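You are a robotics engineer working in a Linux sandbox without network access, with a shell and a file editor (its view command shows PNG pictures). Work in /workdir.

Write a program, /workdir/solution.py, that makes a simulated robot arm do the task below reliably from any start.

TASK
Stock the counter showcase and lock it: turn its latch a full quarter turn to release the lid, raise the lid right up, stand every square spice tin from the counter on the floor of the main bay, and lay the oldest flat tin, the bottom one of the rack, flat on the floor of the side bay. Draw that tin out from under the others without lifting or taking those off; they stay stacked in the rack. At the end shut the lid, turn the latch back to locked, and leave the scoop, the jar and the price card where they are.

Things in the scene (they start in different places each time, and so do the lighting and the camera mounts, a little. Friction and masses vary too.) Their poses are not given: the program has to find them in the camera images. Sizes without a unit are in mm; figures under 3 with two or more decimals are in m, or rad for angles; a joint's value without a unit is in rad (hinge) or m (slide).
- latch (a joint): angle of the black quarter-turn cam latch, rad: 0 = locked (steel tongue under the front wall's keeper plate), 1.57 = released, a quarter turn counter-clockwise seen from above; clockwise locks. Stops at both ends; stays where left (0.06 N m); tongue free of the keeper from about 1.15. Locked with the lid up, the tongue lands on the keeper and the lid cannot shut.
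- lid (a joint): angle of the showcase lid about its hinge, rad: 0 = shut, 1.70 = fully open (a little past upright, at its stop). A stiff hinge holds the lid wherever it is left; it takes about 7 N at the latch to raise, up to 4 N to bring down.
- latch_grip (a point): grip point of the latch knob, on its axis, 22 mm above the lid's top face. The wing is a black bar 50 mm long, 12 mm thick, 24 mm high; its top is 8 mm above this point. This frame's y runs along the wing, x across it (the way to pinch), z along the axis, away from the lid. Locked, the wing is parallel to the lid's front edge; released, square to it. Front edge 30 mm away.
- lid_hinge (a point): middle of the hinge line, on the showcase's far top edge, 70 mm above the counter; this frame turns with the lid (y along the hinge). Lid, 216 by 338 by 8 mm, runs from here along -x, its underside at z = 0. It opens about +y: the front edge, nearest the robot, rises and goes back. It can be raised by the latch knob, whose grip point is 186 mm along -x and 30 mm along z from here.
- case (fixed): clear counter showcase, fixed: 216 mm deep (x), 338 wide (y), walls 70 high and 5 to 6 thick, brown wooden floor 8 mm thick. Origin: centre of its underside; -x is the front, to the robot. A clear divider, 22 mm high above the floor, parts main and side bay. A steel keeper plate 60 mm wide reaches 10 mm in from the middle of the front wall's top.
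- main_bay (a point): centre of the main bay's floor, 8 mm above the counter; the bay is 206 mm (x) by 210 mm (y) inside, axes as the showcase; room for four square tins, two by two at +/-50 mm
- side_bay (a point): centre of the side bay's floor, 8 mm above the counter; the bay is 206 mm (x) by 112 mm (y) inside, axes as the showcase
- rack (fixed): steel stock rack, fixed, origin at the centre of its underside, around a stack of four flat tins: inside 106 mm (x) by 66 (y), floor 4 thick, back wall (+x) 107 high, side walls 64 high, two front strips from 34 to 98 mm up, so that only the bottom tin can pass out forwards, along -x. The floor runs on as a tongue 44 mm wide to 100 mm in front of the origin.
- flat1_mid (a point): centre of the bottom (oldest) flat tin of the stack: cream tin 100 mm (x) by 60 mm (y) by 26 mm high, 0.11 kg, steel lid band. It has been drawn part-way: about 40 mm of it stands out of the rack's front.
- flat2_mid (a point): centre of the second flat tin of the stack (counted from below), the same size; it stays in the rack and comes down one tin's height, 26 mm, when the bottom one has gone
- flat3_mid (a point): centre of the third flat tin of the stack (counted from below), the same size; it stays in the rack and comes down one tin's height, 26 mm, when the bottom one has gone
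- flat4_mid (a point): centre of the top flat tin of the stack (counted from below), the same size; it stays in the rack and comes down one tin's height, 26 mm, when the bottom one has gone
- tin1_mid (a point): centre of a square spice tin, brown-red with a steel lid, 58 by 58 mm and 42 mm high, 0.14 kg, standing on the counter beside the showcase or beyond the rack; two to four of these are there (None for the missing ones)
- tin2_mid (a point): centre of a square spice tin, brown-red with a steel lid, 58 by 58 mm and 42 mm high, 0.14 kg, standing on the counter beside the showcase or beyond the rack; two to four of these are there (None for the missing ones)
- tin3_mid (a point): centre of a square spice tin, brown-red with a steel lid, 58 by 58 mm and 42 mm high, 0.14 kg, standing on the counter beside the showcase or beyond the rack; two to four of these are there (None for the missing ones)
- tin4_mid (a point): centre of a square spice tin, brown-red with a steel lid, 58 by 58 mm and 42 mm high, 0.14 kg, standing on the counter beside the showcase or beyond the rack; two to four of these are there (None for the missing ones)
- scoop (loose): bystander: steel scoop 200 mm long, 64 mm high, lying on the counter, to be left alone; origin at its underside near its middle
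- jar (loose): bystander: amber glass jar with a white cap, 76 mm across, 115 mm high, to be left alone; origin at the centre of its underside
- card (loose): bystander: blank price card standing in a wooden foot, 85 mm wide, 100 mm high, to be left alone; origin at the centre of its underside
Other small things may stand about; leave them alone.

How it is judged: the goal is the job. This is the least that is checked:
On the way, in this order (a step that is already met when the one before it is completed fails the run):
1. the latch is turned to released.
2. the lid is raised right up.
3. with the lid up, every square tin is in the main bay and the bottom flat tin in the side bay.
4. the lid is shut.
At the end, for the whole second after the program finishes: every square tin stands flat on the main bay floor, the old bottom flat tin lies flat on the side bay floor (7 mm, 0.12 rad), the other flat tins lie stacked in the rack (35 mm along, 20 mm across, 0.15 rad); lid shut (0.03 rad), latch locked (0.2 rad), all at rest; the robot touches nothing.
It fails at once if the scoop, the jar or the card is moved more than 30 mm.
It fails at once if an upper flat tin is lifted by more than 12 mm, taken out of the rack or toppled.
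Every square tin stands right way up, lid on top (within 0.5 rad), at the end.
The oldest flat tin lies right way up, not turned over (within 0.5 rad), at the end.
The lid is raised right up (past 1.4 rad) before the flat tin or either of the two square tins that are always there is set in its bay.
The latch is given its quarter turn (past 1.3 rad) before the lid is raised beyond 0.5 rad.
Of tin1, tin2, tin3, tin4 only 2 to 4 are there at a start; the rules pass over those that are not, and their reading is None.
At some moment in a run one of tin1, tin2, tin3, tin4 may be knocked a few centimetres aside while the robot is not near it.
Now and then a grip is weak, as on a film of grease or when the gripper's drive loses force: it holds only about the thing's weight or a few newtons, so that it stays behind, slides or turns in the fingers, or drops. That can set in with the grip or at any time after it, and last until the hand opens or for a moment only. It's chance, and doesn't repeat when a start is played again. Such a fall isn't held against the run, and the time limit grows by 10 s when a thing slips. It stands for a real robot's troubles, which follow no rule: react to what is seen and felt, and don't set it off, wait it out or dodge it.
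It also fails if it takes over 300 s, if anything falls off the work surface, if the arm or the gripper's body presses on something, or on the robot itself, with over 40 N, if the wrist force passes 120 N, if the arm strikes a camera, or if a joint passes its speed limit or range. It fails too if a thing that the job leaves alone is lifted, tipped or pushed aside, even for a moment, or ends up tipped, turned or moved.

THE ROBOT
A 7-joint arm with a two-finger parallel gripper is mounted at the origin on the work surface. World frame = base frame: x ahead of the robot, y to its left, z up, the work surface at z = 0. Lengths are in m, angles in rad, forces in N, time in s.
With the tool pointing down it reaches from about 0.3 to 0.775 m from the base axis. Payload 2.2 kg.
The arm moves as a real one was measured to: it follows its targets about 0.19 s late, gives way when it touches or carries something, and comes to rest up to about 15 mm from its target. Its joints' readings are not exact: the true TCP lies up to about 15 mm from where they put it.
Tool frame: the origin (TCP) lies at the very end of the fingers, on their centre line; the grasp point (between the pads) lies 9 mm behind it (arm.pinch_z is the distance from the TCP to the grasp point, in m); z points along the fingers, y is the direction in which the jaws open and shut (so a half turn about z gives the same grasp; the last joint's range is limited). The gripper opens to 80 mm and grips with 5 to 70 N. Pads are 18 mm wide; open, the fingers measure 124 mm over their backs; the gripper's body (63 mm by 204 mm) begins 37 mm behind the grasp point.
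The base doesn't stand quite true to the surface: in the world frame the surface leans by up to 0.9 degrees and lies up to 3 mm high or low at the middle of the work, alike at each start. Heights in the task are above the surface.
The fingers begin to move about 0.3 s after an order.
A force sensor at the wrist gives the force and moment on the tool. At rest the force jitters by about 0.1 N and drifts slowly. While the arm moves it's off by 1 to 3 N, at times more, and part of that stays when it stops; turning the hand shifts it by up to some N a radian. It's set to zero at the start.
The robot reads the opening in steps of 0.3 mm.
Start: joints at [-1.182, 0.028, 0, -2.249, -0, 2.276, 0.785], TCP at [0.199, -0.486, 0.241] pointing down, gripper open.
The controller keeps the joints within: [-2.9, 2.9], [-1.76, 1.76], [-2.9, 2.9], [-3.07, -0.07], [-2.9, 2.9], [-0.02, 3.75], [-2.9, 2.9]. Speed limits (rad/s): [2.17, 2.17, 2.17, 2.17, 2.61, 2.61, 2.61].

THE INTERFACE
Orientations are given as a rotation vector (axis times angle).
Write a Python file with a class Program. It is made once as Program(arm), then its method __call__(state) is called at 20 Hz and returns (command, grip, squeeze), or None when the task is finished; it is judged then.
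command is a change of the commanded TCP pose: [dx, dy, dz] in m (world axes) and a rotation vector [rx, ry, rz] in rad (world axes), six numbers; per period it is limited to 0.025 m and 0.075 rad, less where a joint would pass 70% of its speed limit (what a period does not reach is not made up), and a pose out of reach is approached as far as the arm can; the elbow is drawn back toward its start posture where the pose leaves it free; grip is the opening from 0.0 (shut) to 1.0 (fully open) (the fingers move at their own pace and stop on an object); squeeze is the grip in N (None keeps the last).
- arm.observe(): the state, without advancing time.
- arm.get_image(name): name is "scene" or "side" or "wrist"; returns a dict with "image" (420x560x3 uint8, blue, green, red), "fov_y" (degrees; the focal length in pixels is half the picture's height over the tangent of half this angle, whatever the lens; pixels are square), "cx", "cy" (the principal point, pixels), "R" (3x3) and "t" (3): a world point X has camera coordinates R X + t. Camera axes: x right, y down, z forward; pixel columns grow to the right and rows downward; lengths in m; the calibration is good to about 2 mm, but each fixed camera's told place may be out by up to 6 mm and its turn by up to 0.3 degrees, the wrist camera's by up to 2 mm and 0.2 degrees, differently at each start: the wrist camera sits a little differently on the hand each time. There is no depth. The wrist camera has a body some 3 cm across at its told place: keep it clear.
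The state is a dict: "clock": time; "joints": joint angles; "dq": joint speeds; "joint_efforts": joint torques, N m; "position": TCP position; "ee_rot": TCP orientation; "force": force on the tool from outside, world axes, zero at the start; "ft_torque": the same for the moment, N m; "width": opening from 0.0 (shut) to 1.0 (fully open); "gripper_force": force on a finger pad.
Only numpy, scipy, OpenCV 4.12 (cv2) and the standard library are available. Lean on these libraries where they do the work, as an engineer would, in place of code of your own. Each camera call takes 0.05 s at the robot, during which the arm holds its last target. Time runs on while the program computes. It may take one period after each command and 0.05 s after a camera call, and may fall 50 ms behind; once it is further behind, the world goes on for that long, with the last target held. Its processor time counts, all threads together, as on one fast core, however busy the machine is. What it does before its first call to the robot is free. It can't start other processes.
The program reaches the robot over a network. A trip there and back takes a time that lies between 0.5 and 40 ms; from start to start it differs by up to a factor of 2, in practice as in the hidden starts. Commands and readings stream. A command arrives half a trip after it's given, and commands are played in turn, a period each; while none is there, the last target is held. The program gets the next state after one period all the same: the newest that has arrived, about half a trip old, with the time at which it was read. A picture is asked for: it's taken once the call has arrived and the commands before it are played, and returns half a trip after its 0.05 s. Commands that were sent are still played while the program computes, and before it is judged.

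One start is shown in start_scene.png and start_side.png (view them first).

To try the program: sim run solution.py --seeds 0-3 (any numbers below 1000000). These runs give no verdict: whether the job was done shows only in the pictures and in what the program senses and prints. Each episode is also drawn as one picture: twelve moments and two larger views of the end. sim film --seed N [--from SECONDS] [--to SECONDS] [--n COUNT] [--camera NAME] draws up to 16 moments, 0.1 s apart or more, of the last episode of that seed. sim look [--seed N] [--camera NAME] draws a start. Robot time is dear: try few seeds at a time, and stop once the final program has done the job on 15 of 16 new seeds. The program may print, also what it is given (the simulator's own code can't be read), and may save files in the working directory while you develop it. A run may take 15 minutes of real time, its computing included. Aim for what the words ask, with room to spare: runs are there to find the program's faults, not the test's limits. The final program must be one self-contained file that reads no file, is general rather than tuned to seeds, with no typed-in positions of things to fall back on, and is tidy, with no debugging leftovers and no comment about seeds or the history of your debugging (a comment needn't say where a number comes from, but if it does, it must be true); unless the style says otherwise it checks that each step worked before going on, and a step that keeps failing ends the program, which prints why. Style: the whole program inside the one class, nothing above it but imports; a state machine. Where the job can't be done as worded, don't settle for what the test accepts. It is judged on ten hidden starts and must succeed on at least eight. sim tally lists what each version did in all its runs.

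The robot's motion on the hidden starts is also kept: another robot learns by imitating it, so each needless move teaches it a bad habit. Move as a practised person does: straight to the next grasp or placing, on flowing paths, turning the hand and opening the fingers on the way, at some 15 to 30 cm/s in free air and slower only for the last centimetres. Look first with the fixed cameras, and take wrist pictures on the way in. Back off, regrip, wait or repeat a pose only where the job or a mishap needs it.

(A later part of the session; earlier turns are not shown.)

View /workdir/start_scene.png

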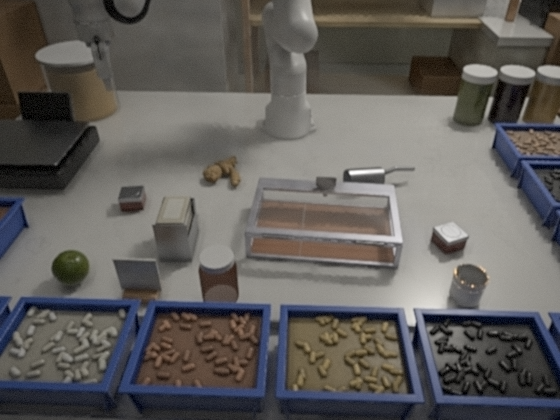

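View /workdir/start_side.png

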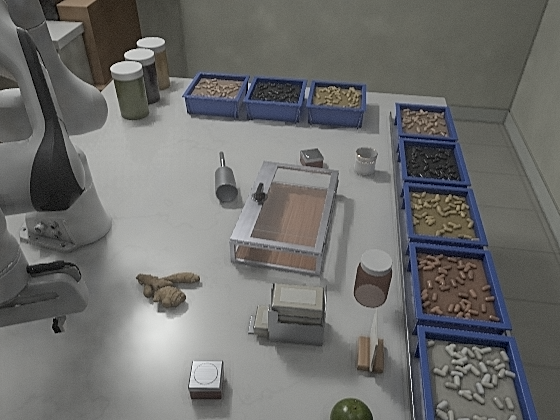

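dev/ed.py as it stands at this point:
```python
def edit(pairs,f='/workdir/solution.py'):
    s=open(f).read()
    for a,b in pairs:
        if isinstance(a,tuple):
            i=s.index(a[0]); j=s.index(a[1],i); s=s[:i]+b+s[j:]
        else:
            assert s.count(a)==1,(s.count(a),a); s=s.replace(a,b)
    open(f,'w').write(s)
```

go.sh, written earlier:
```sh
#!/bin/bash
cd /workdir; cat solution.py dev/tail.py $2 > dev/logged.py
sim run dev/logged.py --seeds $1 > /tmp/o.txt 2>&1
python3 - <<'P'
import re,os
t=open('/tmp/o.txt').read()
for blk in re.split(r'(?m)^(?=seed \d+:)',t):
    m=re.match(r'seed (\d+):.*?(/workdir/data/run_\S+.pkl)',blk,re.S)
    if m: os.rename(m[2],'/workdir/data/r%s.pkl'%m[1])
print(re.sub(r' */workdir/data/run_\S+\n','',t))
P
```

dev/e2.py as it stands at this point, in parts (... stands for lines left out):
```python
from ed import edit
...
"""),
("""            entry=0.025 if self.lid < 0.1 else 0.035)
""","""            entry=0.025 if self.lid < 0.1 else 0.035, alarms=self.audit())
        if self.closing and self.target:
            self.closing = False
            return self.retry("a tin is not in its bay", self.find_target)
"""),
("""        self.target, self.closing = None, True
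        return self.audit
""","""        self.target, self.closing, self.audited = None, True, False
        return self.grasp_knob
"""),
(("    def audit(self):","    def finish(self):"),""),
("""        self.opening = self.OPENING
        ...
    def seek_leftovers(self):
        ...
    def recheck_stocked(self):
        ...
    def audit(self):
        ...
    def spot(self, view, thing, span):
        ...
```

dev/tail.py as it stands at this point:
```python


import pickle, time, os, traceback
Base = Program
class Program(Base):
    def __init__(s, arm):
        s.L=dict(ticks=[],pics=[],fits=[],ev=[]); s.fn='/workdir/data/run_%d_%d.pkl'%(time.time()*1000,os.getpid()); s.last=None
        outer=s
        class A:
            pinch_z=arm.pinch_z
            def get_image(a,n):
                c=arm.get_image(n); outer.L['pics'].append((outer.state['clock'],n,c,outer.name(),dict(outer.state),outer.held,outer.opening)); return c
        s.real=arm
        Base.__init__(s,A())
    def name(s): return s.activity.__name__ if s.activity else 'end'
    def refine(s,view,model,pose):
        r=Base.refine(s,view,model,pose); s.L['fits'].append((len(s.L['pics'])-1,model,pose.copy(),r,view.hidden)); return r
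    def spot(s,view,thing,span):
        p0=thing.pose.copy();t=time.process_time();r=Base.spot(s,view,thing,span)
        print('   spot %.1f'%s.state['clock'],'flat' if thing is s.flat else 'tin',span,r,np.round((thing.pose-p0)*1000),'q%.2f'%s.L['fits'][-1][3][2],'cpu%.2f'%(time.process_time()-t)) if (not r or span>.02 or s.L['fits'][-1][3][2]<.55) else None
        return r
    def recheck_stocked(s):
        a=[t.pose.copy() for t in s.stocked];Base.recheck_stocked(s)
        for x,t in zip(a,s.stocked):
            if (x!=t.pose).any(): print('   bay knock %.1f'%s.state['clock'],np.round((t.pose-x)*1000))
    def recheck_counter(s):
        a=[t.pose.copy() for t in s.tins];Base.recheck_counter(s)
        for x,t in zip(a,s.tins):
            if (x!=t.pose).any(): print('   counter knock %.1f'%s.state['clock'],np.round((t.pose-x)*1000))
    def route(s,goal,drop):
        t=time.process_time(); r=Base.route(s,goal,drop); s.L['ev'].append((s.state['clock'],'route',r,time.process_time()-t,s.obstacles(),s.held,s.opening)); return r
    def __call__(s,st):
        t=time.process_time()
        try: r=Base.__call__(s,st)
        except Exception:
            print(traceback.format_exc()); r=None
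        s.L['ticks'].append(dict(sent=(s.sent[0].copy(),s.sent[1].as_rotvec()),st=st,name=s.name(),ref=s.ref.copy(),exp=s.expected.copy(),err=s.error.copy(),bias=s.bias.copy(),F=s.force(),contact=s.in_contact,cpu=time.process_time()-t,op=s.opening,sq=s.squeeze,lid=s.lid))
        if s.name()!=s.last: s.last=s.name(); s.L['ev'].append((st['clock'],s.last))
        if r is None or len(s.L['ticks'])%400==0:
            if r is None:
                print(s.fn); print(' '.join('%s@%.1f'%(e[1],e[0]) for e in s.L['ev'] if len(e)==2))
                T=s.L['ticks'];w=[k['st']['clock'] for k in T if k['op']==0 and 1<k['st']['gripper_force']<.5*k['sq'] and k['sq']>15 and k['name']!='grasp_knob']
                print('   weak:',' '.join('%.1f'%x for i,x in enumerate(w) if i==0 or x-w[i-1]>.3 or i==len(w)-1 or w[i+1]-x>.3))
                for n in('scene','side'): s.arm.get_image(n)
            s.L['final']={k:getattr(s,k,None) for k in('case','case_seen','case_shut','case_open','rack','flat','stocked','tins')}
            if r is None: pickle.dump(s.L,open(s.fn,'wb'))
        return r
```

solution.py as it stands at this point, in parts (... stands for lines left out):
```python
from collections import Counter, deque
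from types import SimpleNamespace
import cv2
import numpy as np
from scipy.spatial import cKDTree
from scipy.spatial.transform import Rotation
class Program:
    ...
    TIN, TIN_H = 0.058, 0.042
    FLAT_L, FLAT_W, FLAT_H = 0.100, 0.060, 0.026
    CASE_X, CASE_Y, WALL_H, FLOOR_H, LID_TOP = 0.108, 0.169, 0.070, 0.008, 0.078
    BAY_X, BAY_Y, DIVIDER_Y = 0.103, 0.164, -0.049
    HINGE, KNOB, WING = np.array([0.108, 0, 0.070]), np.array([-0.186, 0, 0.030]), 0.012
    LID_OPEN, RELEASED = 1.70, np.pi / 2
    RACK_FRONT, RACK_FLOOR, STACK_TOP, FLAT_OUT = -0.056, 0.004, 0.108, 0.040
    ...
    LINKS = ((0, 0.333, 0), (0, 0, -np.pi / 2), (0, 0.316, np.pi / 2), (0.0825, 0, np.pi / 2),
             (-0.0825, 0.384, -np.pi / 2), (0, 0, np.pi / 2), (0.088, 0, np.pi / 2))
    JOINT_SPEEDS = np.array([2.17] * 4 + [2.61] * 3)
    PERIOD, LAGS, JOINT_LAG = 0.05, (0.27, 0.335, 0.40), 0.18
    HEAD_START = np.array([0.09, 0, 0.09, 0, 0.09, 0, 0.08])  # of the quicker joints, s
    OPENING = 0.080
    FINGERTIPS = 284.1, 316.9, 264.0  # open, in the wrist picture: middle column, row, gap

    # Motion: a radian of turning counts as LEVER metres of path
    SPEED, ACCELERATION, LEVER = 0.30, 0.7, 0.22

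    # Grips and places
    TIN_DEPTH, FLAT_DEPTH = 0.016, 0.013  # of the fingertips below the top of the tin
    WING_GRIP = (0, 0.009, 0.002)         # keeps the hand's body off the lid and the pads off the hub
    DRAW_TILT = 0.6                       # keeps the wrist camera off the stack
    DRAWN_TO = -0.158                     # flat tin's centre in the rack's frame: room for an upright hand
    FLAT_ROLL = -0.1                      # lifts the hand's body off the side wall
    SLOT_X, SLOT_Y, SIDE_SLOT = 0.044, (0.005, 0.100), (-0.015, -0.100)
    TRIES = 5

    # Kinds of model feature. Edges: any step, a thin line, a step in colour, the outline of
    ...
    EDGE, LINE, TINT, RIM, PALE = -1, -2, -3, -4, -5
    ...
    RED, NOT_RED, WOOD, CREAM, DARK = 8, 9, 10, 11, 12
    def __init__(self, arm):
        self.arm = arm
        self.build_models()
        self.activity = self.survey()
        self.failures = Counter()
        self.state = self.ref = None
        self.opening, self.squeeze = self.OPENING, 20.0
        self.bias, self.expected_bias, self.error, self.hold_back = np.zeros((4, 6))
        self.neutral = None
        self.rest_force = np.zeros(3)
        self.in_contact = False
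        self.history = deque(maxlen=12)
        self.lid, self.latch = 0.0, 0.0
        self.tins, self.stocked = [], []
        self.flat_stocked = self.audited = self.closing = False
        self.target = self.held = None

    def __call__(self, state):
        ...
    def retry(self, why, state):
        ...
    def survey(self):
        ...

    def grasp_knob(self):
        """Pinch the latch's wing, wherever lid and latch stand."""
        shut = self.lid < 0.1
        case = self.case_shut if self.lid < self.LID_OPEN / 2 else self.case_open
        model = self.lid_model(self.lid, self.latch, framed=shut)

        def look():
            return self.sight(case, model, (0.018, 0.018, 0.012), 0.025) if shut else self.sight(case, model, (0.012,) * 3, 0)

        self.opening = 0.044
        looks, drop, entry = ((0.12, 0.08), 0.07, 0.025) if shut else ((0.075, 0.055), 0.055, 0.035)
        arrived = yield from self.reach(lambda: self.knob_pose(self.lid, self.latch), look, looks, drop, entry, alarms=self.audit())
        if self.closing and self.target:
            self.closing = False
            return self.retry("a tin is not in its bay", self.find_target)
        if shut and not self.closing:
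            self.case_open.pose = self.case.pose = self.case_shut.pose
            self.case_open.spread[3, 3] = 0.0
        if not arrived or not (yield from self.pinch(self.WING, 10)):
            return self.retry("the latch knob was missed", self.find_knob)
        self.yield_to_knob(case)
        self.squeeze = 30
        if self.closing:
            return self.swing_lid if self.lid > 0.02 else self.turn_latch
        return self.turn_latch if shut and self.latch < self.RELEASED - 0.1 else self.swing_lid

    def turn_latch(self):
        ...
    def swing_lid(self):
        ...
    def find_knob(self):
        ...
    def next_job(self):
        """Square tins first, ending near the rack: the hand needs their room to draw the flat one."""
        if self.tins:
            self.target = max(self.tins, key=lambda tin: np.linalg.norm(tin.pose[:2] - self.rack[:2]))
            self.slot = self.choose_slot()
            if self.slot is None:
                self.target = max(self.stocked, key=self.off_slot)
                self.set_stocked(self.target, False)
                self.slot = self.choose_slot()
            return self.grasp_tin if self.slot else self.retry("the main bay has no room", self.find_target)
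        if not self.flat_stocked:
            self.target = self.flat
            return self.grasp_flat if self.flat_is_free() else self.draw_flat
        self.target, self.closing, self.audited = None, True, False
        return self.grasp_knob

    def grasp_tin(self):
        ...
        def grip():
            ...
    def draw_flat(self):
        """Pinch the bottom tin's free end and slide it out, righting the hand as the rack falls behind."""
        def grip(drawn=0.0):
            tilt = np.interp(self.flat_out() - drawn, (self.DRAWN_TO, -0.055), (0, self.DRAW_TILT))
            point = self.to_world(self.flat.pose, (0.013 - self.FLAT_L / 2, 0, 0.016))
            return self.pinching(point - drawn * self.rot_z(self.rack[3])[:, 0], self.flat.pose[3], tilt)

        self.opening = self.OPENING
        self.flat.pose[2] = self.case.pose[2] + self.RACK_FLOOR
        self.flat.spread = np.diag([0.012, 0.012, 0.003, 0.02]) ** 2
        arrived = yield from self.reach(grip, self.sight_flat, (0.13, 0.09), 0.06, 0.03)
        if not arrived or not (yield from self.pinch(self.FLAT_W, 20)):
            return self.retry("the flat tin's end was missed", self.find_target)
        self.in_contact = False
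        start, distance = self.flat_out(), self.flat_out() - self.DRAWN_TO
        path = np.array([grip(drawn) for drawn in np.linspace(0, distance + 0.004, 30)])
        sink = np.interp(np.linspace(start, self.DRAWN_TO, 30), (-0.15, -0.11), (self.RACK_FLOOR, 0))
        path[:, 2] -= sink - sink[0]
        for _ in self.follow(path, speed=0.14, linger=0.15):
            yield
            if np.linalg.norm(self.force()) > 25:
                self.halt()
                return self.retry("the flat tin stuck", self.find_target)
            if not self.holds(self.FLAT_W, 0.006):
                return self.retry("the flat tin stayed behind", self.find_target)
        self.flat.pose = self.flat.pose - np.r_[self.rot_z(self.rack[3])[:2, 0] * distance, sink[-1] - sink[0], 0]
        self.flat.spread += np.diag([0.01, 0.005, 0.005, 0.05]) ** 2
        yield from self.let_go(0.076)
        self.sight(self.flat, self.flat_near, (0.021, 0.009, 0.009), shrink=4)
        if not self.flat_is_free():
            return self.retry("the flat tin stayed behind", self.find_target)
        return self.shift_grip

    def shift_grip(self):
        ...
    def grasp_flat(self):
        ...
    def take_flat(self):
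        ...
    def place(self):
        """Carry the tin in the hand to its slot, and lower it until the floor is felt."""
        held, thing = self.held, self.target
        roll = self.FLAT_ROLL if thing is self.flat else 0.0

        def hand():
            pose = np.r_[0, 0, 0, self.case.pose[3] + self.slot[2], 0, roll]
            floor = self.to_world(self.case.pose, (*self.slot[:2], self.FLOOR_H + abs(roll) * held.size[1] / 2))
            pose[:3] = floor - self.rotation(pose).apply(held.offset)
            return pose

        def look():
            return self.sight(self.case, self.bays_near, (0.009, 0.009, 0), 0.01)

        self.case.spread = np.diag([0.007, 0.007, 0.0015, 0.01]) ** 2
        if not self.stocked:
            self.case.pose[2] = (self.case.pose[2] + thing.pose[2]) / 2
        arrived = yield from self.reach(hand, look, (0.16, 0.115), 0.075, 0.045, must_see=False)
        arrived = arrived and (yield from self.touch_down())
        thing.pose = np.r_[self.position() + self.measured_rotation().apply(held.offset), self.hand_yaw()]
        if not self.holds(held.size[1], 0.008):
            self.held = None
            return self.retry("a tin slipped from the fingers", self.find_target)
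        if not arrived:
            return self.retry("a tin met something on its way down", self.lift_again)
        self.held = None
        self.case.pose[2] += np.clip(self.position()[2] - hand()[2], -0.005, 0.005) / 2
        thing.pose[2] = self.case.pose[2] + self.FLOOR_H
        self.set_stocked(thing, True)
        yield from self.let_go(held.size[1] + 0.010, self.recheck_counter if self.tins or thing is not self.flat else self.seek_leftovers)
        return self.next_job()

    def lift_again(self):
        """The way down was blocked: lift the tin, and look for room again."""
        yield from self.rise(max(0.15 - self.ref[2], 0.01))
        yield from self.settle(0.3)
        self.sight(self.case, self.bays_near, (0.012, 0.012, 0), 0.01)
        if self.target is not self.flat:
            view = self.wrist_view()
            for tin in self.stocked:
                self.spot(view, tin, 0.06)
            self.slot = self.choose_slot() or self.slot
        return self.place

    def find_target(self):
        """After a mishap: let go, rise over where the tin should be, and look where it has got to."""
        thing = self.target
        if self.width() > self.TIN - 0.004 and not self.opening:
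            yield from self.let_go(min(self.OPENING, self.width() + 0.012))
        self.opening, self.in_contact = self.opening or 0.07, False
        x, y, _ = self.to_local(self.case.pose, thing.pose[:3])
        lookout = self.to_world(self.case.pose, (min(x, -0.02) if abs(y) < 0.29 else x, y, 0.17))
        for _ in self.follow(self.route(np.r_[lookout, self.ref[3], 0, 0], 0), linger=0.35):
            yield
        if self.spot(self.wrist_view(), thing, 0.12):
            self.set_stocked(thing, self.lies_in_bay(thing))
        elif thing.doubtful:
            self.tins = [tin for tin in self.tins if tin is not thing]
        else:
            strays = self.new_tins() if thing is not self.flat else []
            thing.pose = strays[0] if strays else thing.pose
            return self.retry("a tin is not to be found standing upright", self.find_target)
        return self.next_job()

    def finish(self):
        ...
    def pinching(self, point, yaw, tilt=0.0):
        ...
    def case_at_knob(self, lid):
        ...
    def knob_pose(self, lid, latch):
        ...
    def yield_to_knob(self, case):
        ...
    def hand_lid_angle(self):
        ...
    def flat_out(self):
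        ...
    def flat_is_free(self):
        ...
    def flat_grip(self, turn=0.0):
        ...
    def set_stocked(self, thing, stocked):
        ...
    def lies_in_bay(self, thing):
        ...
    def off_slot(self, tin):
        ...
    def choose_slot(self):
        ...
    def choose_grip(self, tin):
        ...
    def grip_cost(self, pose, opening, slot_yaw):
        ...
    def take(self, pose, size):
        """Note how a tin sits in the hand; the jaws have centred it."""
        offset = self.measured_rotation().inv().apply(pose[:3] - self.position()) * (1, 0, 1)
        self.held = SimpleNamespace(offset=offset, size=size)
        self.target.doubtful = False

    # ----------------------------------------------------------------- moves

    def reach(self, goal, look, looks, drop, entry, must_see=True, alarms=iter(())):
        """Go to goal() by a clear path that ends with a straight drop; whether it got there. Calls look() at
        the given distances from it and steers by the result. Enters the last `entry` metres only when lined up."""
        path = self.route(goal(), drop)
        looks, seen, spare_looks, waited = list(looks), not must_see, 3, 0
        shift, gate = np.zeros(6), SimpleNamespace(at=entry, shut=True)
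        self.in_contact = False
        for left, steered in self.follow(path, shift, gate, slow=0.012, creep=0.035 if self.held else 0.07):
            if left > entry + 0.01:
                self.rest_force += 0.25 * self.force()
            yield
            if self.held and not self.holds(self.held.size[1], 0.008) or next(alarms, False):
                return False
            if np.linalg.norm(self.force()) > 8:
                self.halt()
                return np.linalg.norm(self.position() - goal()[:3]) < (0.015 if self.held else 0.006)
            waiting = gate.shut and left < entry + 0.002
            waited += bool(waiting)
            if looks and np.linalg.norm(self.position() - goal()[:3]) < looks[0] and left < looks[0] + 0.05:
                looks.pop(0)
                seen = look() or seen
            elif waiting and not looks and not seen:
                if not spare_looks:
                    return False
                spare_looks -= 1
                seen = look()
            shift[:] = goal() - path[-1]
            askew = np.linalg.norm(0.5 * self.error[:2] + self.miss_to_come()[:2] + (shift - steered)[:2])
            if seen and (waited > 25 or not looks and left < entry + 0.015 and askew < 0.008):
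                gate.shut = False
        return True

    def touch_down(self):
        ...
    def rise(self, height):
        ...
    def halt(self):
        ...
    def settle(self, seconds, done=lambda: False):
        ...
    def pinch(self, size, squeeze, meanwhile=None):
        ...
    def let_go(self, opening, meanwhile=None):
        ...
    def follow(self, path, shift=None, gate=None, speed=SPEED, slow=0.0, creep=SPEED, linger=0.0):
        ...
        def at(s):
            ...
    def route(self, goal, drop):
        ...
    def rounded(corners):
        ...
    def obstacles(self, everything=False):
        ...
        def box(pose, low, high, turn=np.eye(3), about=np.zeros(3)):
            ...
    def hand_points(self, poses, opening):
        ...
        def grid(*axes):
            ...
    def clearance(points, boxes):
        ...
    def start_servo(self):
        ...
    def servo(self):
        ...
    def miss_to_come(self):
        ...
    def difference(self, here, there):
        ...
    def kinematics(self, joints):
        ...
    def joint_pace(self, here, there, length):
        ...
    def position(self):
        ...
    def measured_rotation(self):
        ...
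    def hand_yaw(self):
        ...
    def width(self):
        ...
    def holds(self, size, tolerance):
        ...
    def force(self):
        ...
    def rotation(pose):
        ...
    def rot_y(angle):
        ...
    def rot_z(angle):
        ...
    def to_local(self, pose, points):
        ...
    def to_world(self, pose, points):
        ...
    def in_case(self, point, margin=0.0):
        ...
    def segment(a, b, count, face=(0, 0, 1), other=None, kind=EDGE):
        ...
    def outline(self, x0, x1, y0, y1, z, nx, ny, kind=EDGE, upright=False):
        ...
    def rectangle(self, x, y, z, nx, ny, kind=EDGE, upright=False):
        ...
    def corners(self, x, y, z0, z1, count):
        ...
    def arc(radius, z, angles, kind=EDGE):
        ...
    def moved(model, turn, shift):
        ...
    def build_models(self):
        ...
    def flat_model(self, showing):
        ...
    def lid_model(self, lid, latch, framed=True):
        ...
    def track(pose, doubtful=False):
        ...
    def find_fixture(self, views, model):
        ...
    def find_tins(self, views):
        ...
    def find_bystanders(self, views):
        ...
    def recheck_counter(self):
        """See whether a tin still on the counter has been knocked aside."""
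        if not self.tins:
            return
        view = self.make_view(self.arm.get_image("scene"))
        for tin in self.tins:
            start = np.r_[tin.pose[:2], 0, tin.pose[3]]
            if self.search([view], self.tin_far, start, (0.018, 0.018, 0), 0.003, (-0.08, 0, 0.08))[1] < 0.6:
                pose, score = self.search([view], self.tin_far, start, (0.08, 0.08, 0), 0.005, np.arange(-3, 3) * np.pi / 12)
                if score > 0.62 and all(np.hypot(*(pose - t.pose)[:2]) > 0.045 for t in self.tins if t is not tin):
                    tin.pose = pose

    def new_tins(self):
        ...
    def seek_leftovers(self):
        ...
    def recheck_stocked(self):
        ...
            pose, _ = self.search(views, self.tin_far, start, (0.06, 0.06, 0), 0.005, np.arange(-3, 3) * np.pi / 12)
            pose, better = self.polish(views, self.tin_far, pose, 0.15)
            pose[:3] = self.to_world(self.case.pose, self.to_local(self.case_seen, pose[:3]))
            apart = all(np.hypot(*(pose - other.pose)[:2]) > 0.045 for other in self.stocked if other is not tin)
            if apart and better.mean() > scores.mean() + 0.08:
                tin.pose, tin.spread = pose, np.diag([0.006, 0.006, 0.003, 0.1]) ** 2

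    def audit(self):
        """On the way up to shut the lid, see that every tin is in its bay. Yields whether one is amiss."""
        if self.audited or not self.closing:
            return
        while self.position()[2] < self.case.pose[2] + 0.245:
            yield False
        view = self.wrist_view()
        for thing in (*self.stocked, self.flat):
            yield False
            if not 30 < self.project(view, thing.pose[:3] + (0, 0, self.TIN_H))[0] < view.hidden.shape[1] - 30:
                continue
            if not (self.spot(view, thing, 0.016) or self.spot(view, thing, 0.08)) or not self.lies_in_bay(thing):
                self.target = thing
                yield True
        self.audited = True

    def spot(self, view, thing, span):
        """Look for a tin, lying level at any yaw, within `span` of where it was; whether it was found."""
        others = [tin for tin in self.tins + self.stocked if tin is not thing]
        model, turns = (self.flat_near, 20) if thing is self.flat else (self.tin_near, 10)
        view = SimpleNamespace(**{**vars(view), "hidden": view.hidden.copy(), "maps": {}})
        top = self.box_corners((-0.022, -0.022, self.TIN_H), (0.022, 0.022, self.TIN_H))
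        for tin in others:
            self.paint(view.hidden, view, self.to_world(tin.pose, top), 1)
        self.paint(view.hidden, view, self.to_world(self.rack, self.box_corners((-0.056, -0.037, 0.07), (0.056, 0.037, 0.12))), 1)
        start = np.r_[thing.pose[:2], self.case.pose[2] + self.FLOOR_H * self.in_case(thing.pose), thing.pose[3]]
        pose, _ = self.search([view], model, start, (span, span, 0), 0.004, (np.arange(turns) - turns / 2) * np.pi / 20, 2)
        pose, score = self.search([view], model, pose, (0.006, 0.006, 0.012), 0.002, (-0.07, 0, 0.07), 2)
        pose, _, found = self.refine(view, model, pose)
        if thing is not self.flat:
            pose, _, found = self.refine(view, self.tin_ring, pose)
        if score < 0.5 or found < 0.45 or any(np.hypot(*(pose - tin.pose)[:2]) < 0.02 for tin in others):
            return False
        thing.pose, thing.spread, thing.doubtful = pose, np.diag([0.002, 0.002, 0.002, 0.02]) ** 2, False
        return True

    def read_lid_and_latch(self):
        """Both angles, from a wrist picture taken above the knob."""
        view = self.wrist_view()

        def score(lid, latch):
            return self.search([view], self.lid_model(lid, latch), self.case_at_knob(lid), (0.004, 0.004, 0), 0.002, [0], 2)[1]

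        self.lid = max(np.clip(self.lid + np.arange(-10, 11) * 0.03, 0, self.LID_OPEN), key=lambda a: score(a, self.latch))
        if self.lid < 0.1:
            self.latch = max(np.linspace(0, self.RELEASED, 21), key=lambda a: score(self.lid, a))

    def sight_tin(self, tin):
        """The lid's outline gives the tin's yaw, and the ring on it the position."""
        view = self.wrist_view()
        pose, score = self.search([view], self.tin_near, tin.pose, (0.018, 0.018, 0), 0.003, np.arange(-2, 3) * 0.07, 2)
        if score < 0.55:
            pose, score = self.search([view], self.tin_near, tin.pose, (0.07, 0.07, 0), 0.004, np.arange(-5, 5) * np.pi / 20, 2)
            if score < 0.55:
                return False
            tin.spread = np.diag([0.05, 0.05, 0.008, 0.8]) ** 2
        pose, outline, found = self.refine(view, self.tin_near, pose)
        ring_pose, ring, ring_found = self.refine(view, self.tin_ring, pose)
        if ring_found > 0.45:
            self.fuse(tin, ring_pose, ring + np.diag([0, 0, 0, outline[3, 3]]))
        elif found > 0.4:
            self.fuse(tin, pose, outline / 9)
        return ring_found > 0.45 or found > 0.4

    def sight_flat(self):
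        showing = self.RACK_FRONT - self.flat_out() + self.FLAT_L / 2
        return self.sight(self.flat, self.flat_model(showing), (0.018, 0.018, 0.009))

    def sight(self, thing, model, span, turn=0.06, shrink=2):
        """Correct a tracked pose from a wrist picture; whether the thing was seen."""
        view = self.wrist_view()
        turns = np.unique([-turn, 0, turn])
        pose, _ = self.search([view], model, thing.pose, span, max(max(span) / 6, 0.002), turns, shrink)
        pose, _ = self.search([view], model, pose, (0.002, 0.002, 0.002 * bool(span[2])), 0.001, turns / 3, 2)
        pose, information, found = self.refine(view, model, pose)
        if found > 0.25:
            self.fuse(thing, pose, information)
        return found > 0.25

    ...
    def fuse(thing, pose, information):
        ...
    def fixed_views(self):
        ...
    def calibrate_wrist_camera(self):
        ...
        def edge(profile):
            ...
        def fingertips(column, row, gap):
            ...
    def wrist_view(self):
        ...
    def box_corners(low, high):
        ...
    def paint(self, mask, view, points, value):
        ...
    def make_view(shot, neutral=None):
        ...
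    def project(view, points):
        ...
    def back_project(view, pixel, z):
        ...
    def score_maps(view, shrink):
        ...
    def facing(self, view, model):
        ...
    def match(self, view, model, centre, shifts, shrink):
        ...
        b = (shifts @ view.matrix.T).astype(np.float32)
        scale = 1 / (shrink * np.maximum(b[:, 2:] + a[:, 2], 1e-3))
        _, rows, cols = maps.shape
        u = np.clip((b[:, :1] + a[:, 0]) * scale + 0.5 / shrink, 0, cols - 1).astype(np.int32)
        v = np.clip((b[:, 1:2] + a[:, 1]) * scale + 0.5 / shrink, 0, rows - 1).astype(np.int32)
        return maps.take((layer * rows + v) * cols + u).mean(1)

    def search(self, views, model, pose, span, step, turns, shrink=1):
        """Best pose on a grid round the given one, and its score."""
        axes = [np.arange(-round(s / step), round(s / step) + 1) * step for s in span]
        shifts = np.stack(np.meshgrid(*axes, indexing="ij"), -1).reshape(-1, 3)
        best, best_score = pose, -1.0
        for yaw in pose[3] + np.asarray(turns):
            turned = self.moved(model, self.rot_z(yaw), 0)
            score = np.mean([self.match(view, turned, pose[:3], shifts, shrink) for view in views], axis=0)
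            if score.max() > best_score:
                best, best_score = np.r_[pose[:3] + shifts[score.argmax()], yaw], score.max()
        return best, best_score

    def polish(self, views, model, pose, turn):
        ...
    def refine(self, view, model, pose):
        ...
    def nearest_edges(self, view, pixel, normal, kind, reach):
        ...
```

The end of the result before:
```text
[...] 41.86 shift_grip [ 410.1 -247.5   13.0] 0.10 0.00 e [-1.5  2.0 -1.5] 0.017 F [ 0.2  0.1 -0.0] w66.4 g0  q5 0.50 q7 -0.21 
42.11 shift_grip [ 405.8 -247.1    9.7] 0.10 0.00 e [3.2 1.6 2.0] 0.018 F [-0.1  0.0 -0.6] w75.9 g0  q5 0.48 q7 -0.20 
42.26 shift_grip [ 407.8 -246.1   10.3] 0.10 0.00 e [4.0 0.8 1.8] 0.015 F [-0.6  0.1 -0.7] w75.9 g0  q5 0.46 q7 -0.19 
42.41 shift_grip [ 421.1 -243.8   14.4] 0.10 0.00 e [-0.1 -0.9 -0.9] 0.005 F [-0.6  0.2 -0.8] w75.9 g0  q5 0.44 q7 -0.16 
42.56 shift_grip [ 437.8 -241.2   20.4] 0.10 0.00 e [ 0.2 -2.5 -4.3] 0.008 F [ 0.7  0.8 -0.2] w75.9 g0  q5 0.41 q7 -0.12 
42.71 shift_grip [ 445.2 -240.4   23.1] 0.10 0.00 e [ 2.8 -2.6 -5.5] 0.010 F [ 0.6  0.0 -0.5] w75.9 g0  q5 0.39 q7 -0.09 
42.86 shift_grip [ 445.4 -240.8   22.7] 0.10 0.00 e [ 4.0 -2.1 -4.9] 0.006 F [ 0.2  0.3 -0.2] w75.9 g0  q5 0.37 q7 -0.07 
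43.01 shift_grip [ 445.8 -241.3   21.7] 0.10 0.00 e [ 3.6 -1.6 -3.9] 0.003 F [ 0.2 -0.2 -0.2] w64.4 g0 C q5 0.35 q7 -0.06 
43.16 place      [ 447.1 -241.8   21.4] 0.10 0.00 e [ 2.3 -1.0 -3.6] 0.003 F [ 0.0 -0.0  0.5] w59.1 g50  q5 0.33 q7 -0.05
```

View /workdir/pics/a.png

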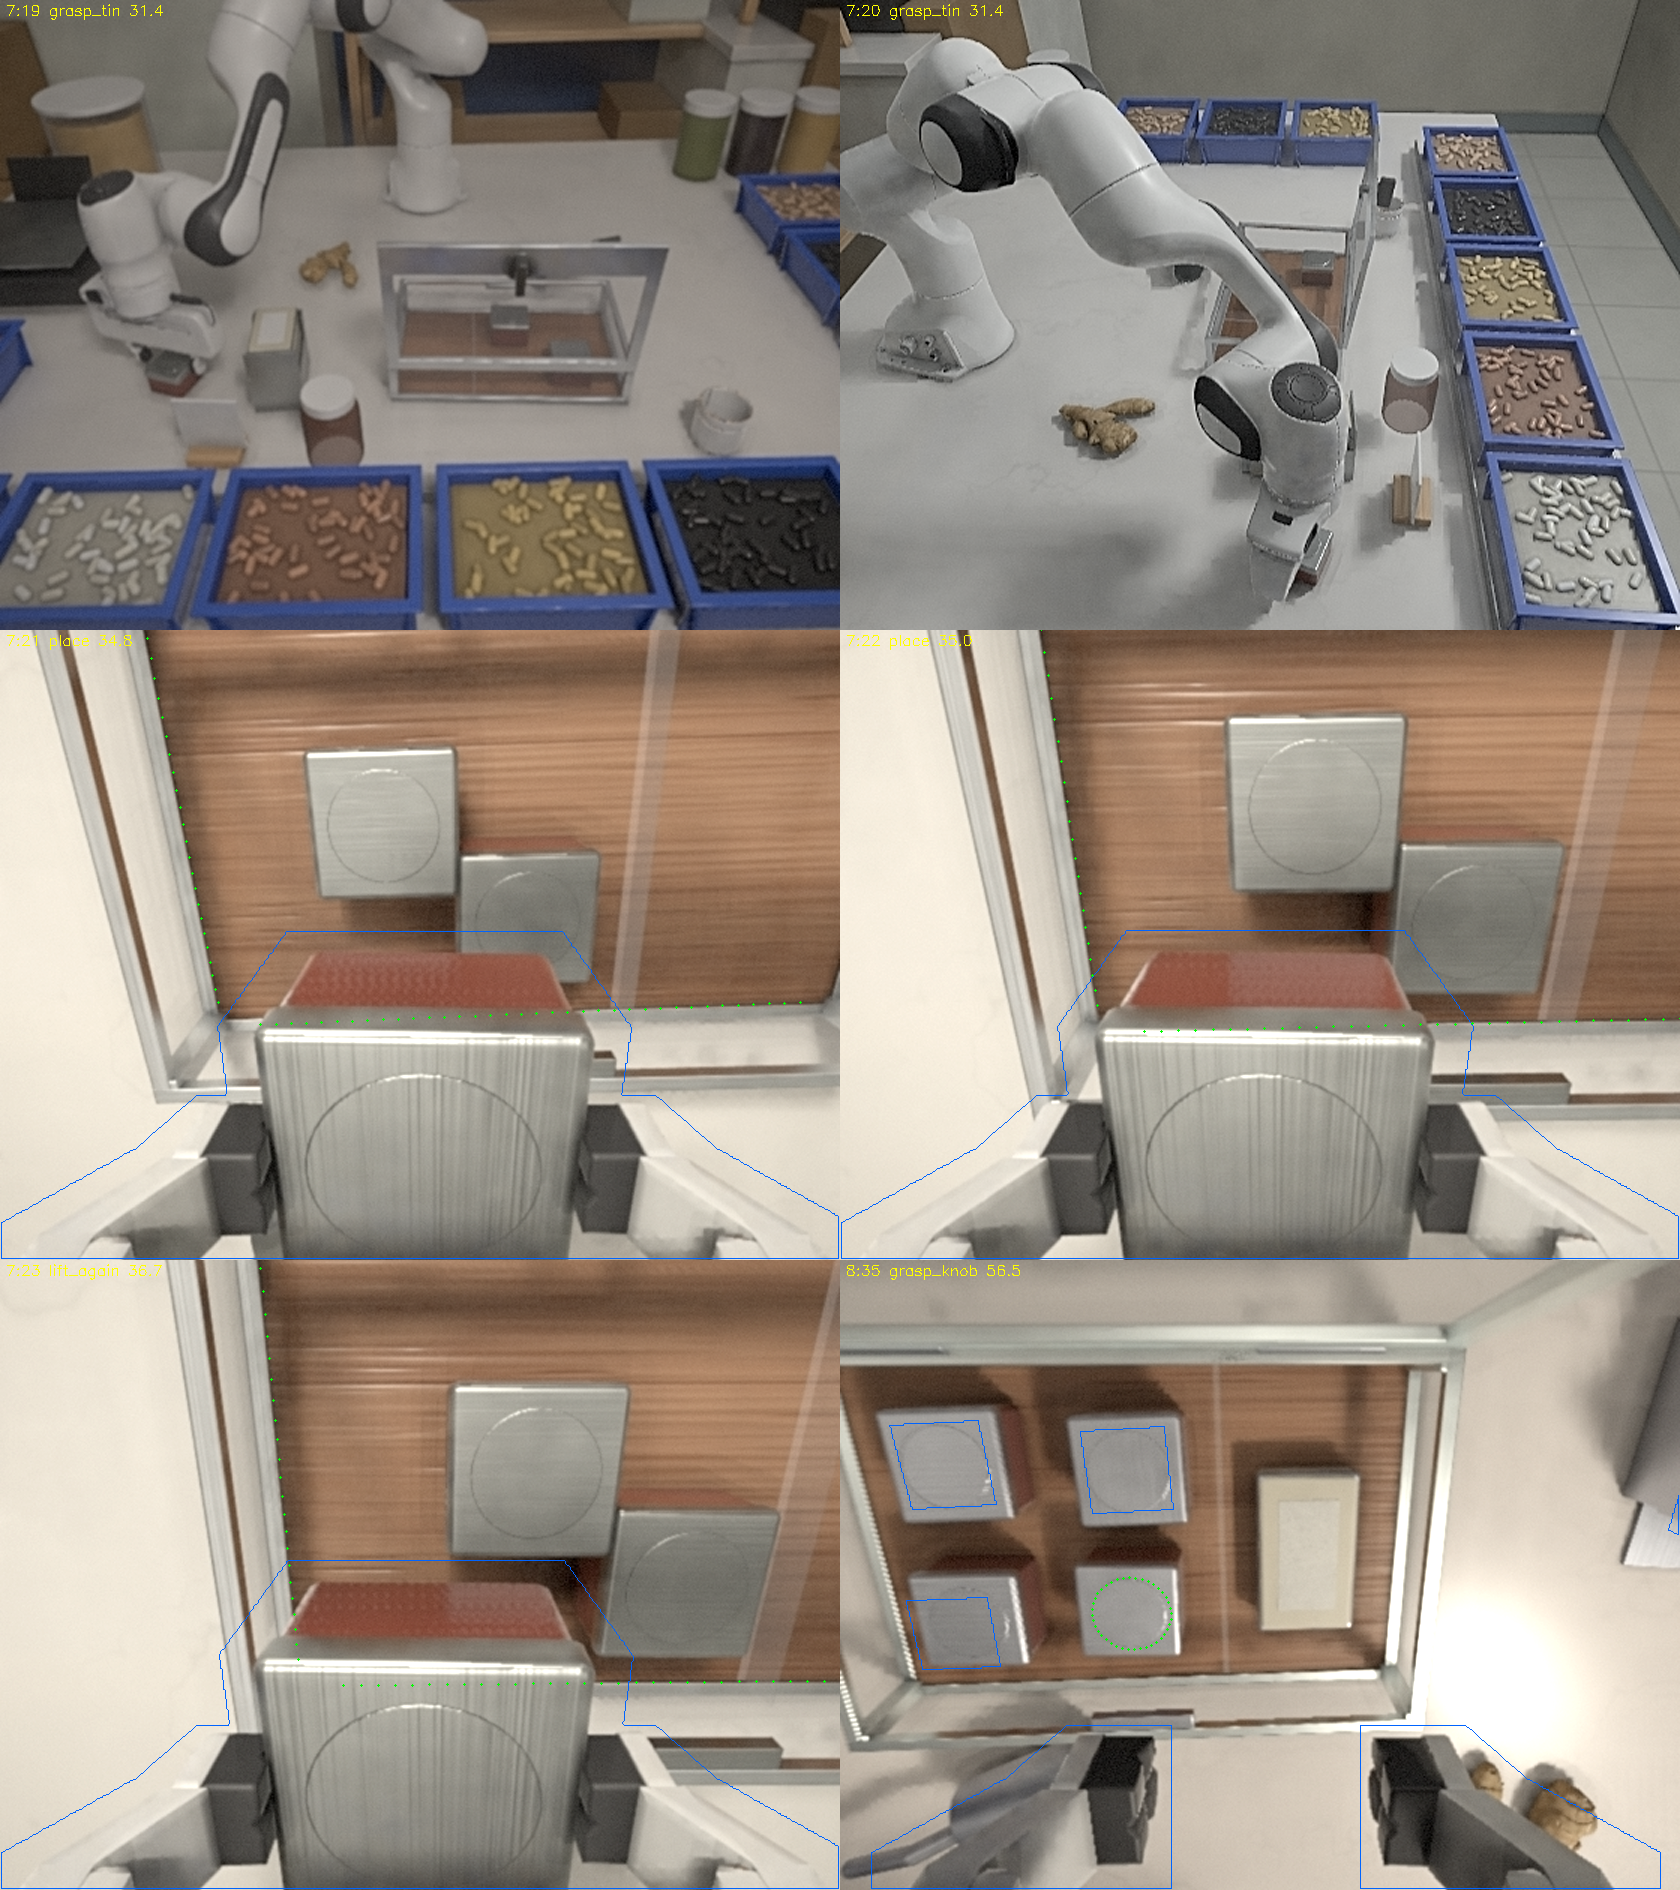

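```bash
cd /workdir/dev; cat > e6.py <<'E'
from ed import edit
edit([
("""        self.tins, self.stocked = [], []
        self.flat_stocked = self.audited = self.closing = False
""","""        self.tins, self.stocked, self.unchecked = [], [], []
        self.flat_stocked = self.closing = False
"""),
("self.target, self.closing, self.audited = None, True, False","self.target, self.closing = None, True"),
("""            return self.sight(case, model, (0.018, 0.018, 0.012), 0.025) if shut else self.sight(case, model, (0.012,) * 3, 0)
""","""            span, turn = ((0.018, 0.018, 0.012), 0.025) if shut else ((0.012, 0.012, 0.012), 0)
            return self.sight(self.wrist_view(), case, model, span, turn)
"""),
("""((0.075, 0.055), 0.055, 0.035)
        arrived = yield from self.reach(lambda: self.knob_pose(self.lid, self.latch), look, looks, drop, entry, alarms=self.audit())
""","""((0.075,), 0.055, 0.032)
        audit = self.audit()
        arrived = yield from self.reach(lambda: self.knob_pose(self.lid, self.latch), look, looks, drop, entry,
                                        alarm=lambda: next(audit, False))
"""),
("must_see=True, alarms=iter(())):","must_see=True, alarm=lambda: False):"),
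(" or next(alarms, False):"," or alarm():"),
("(0.013 - self.FLAT_L / 2, 0, 0.016)","(0.012 - self.FLAT_L / 2, 0, 0.018)"),
("DRAW_TILT = 0.6 ","DRAW_TILT = 0.62"),
("self.sight(self.flat, self.flat_near, (0.021","self.sight(self.wrist_view(), self.flat, self.flat_near, (0.021"),
("""        held, thing = self.held, self.target
""","""        held, thing, turn = self.held, self.target, self.slot[2]
"""),
("self.case.pose[3] + self.slot[2], 0, roll]","self.case.pose[3] + turn, 0, roll]"),
("""        def look():
            return self.sight(self.case, self.bays_near, (0.009, 0.009, 0), 0.01)

""","""        def must_turn():
            return self.slot[2] > turn

"""),
("""        arrived = yield from self.reach(hand, look, (0.16, 0.115), 0.075, 0.045, must_see=False)
""","""        arrived = yield from self.reach(hand, self.sight_bays, (0.165, 0.12), 0.075, 0.045, must_see=False, alarm=must_turn)
"""),
("""        if not arrived:
            return self.retry("a tin met""","""        if must_turn():
            return self.retry("a tin's slot is blocked", self.place)
        if not arrived:
            return self.retry("a tin met"""),
("""        self.set_stocked(thing, True)
""","""        self.set_stocked(thing, True)
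        self.unchecked.append(thing)
"""),
(("    def lift_again(self):","    def find_target(self):"),'''    def lift_again(self):
        """The way down was blocked: lift the tin until the slot shows past it, and look for room again."""
        self.in_contact = False
        lookout = np.r_[self.ref[:2] - 0.015 * self.rot_z(self.ref[3])[:2, 0], self.case.pose[2] + 0.22, self.ref[3:]]
        for _ in self.follow([self.ref, lookout], linger=0.3):
            yield
        self.recheck_stocked()
        self.sight_bays()
        if self.target is not self.flat:
            self.slot = self.choose_slot() or self.slot
        return self.place

'''),
(("    def audit(self):","    def read_lid_and_latch(self):"),'''    def audit(self):
        """On the way up to shut the lid, see that the tins set down are in their bays. Yields whether one is amiss."""
        if not self.closing or not self.unchecked:
            return
        while self.position()[2] < self.case.pose[2] + 0.245:
            yield False
        view = self.wrist_view()
        while self.unchecked:
            yield False
            thing = self.unchecked.pop()
            in_picture = 30 < self.project(view, thing.pose[:3] + (0, 0, self.TIN_H))[0] < view.hidden.shape[1] - 30
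            if in_picture and not (self.spot(view, thing, 0.08) and self.lies_in_bay(thing)):
                self.target = thing
                yield True

    def sight_bays(self):
        """Correct the showcase's pose, and move the slot if a tin in the bay has been knocked aside."""
        view = self.wrist_view()
        seen = self.sight(view, self.case, self.bays_near, (0.009, 0.009, 0), 0.01)
        for tin in self.stocked if self.target is not self.flat else ():
            before = tin.pose
            if self.search([view], self.tin_near, before, (0.006, 0.006, 0.004), 0.002, [0], 2)[1] < 0.6:
                if self.spot(view, tin, 0.07) and np.abs((tin.pose - before) * (1, 1, 0, 0.04)).max() > 0.008:
                    self.slot = self.choose_slot() or self.slot
        return seen

    def spot(self, view, thing, span):
        """Look for a tin, lying level at any yaw, within `span` of where it was; whether it was found."""
        model, turns = (self.flat_near, 20) if thing is self.flat else (self.tin_near, 10)
        others = [tin.pose for tin in self.tins + self.stocked if tin is not thing] + [self.rack]
        floor = self.case.pose[2] + self.FLOOR_H * self.in_case(thing.pose)
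        turns = (np.arange(turns) - turns / 2) * np.pi / 20
        pose, _ = self.search([view], model, np.r_[thing.pose[:2], floor, thing.pose[3]], (span, span, 0), 0.004, turns, 2, others)
        pose, score = self.search([view], model, pose, (0.006, 0.006, 0.012), 0.002, (-0.07, 0, 0.07), 2)
        pose, _, found = self.refine(view, model, pose)
        if thing is not self.flat:
            ring_pose, _, ring_found = self.refine(view, self.tin_ring, pose)
            pose, found = (ring_pose, ring_found) if ring_found > 0.45 else (pose, found - 0.15)
        if score < 0.5 or found < 0.45:
            return False
        thing.pose, thing.spread, thing.doubtful = pose, np.diag([0.002, 0.002, 0.002, 0.02]) ** 2, False
        return True

'''),
("return self.sight(self.flat, self.flat_model(showing), (0.018, 0.018, 0.009))","return self.sight(self.wrist_view(), self.flat, self.flat_model(showing), (0.018, 0.018, 0.009))"),
("""    def sight(self, thing, model, span, turn=0.06, shrink=2):
        \"\"\"Correct a tracked pose from a wrist picture; whether the thing was seen.\"\"\"
        view = self.wrist_view()
""","""    def sight(self, view, thing, model, span, turn=0.06, shrink=2):
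        \"\"\"Correct a tracked pose from a wrist picture; whether the thing was seen.\"\"\"
"""),
("""    def search(self, views, model, pose, span, step, turns, shrink=1):
        \"\"\"Best pose on a grid round the given one, and its score.\"\"\"
""","""    def search(self, views, model, pose, span, step, turns, shrink=1, others=()):
        \"\"\"Best pose on a grid round the given one, apart from where other things are, and its score.\"\"\"
"""),
("""        best, best_score = pose, -1.0
""","""        for other in others:
            shifts = shifts[np.hypot(*(pose[:2] + shifts[:, :2] - other[:2]).T) > 0.035]
        best, best_score = pose, -1.0
"""),
("""            pose, score = self.search([view], self.tin_near, tin.pose, (0.07, 0.07, 0), 0.004, np.arange(-5, 5) * np.pi / 20, 2)
""","""            others = [other.pose for other in self.tins + self.stocked if other is not tin]
            pose, score = self.search([view], self.tin_near, tin.pose, (0.07, 0.07, 0), 0.004, np.arange(-5, 5) * np.pi / 20, 2, others)
"""),
("""                pose, score = self.search([view], self.tin_far, start, (0.08, 0.08, 0), 0.005, np.arange(-3, 3) * np.pi / 12)
                if score > 0.62 and all(np.hypot(*(pose - t.pose)[:2]) > 0.045 for t in self.tins if t is not tin):
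""","""                others = [other.pose for other in self.tins if other is not tin]
                pose, score = self.search([view], self.tin_far, start, (0.08, 0.08, 0), 0.005, np.arange(-3, 3) * np.pi / 12, 1, others)
                if score > 0.62:
"""),
])
E
python3 e6.py
python3 - <<'E'
s=open('/workdir/dev/tail.py').read()
s=s.replace("if (not r or span>.02 or s.L['fits'][-1][3][2]<.55) else None","if (not r or span>.1 or np.abs(thing.pose-p0)[:2].max()>.012) else None").replace("'q%.2f'%s.L['fits'][-1][3][2]","'q%.2f %.2f'%(s.L['fits'][-2][3][2],s.L['fits'][-1][3][2])")
s=s.replace("if k['op']==0 and 1<k['st']['gripper_force']<.5*k['sq'] and k['sq']>15 and k['name']!='grasp_knob']","if k['op']==0 and 1<k['st']['gripper_force']<9 and k['sq']>15]")
open('/workdir/dev/tail.py','w').write(s)
E
./go.sh 7,8,10,11 | grep -v drawn
```

```text
seed 7: ran (59.38 s, 0.2 s of it while the program computed)
  peaks (forces smoothed over 0.04 s; joint_speed as a share of its limit): {'wrist_N': 17.99, 'joint_speed': 0.62}
  printed:
       spot 24.6 tin 0.07 False [0. 0. 0. 0.] q0.00 0.00 cpu0.01
       spot 25.1 tin 0.07 False [0. 0. 0. 0.] q0.00 0.00 cpu0.01
       spot 34.3 tin 0.07 True [-49. -26.  -1.  -6.] q0.64 0.86 cpu0.02
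    The showcase is stocked and locked.
    survey@0.0 grasp_knob@0.0 turn_latch@4.9 swing_lid@6.8 grasp_tin@9.6 place@13.7 grasp_tin@17.9 place@22.3 grasp_tin@27.3 place@31.5 draw_flat@36.6 shift_grip@43.4 place@44.6 grasp_knob@48.5 swing_lid@52.1 turn_latch@54.6 finish@56.5 end@57.8
       weak: 4.9
seed 8: ran (68.86 s, 0.36 s of it while the program computed)
  peaks (forces smoothed over 0.04 s; joint_speed as a share of its limit): {'wrist_N': 19.07, 'joint_speed': 0.58}
  printed:
       spot 22.3 tin 0.07 False [0. 0. 0. 0.] q0.00 0.00 cpu0.01
       spot 31.1 tin 0.07 False [0. 0. 0. 0.] q0.00 0.00 cpu0.02
       spot 31.1 tin 0.07 False [0. 0. 0. 0.] q0.46 0.17 cpu0.02
       spot 31.5 tin 0.07 False [0. 0. 0. 0.] q0.00 0.00 cpu0.02
       spot 56.0 tin 0.08 True [ 13. -14.   8.  -5.] q0.72 0.36 cpu0.02
       spot 56.1 tin 0.08 False [0. 0. 0. 0.] q0.32 0.28 cpu0.01
    56.1 s: a tin is not in its bay; trying again.
       spot 58.4 tin 0.12 True [-2. -2.  1. -1.] q0.67 0.87 cpu0.04
    The showcase is stocked and locked.
    survey@0.0 grasp_knob@0.0 turn_latch@5.0 swing_lid@6.9 grasp_tin@9.8 place@13.9 grasp_tin@18.0 place@21.1 grasp_tin@24.8 place@29.1 grasp_tin@33.7 place@38.0 draw_flat@43.0 shift_grip@49.3 place@50.6 grasp_knob@54.6 find_target@56.1 grasp_knob@58.4 swing_lid@61.7 turn_latch@64.0 finish@65.9 end@67.3
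       weak: 5.0 50.5
seed 10: ran (52.32 s, 0.3 s of it while the program computed)
  peaks (forces smoothed over 0.04 s; joint_speed as a share of its limit): {'wrist_N': 19.3, 'joint_speed': 0.57}
  printed:
    14.1 s: a tin slipped from the fingers; trying again.
       spot 15.1 tin 0.12 True [ -6.  -0. -29.  22.] q0.69 0.89 cpu0.04
       bay knock 24.9 [ 49.  -3.   0. -15.]
    The showcase is stocked and locked.
    survey@0.0 grasp_knob@0.0 turn_latch@4.9 swing_lid@6.7 grasp_tin@9.6 place@13.6 find_target@14.1 grasp_tin@15.1 place@17.3 grasp_tin@21.1 place@25.4 draw_flat@30.2 shift_grip@36.5 place@37.6 grasp_knob@41.7 swing_lid@45.3 turn_latch@47.5 finish@49.4 end@50.7
       weak: 13.5 13.8 14.0
seed 11: ran (67.64 s, 0.28 s of it while the program computed)
  peaks (forces smoothed over 0.04 s; joint_speed as a share of its limit): {'wrist_N': 18.15, 'joint_speed': 0.55}
  printed:
    13.7 s: a square tin was missed; trying again.
       spot 15.3 tin 0.12 True [19. -8. 14. 42.] q0.82 0.73 cpu0.04
       spot 28.1 tin 0.07 False [0. 0. 0. 0.] q0.50 0.17 cpu0.02
       spot 28.5 tin 0.07 False [0. 0. 0. 0.] q0.00 0.00 cpu0.01
       spot 38.1 tin 0.07 True [16.  7.  6.  5.] q0.86 0.19 cpu0.02
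       spot 52.5 tin 0.08 True [ 16. -20.  24.   1.] q0.70 0.36 cpu0.02
    52.5 s: a tin is not in its bay; trying again.
       spot 54.7 tin 0.12 True [-11.  17. -25.  -3.] q0.81 0.80 cpu0.04
    55.7 s: a tin is not in its bay; trying again.
       spot 57.2 tin 0.12 True [-1.  7. -8.  4.] q0.84 0.83 cpu0.04
    The showcase is stocked and locked.
    survey@0.0 grasp_knob@0.0 turn_latch@4.8 swing_lid@6.7 grasp_tin@9.6 find_target@13.7 grasp_tin@15.3 place@17.7 grasp_tin@21.6 place@26.1 grasp_tin@31.0 place@35.3 draw_flat@40.3 shift_grip@46.4 place@47.6 grasp_knob@51.1 find_target@52.5 grasp_knob@54.7 find_target@55.7 grasp_knob@57.2 swing_lid@60.4 turn_latch@62.8 finish@64.7 end@66.0
       weak: 
4 run
```

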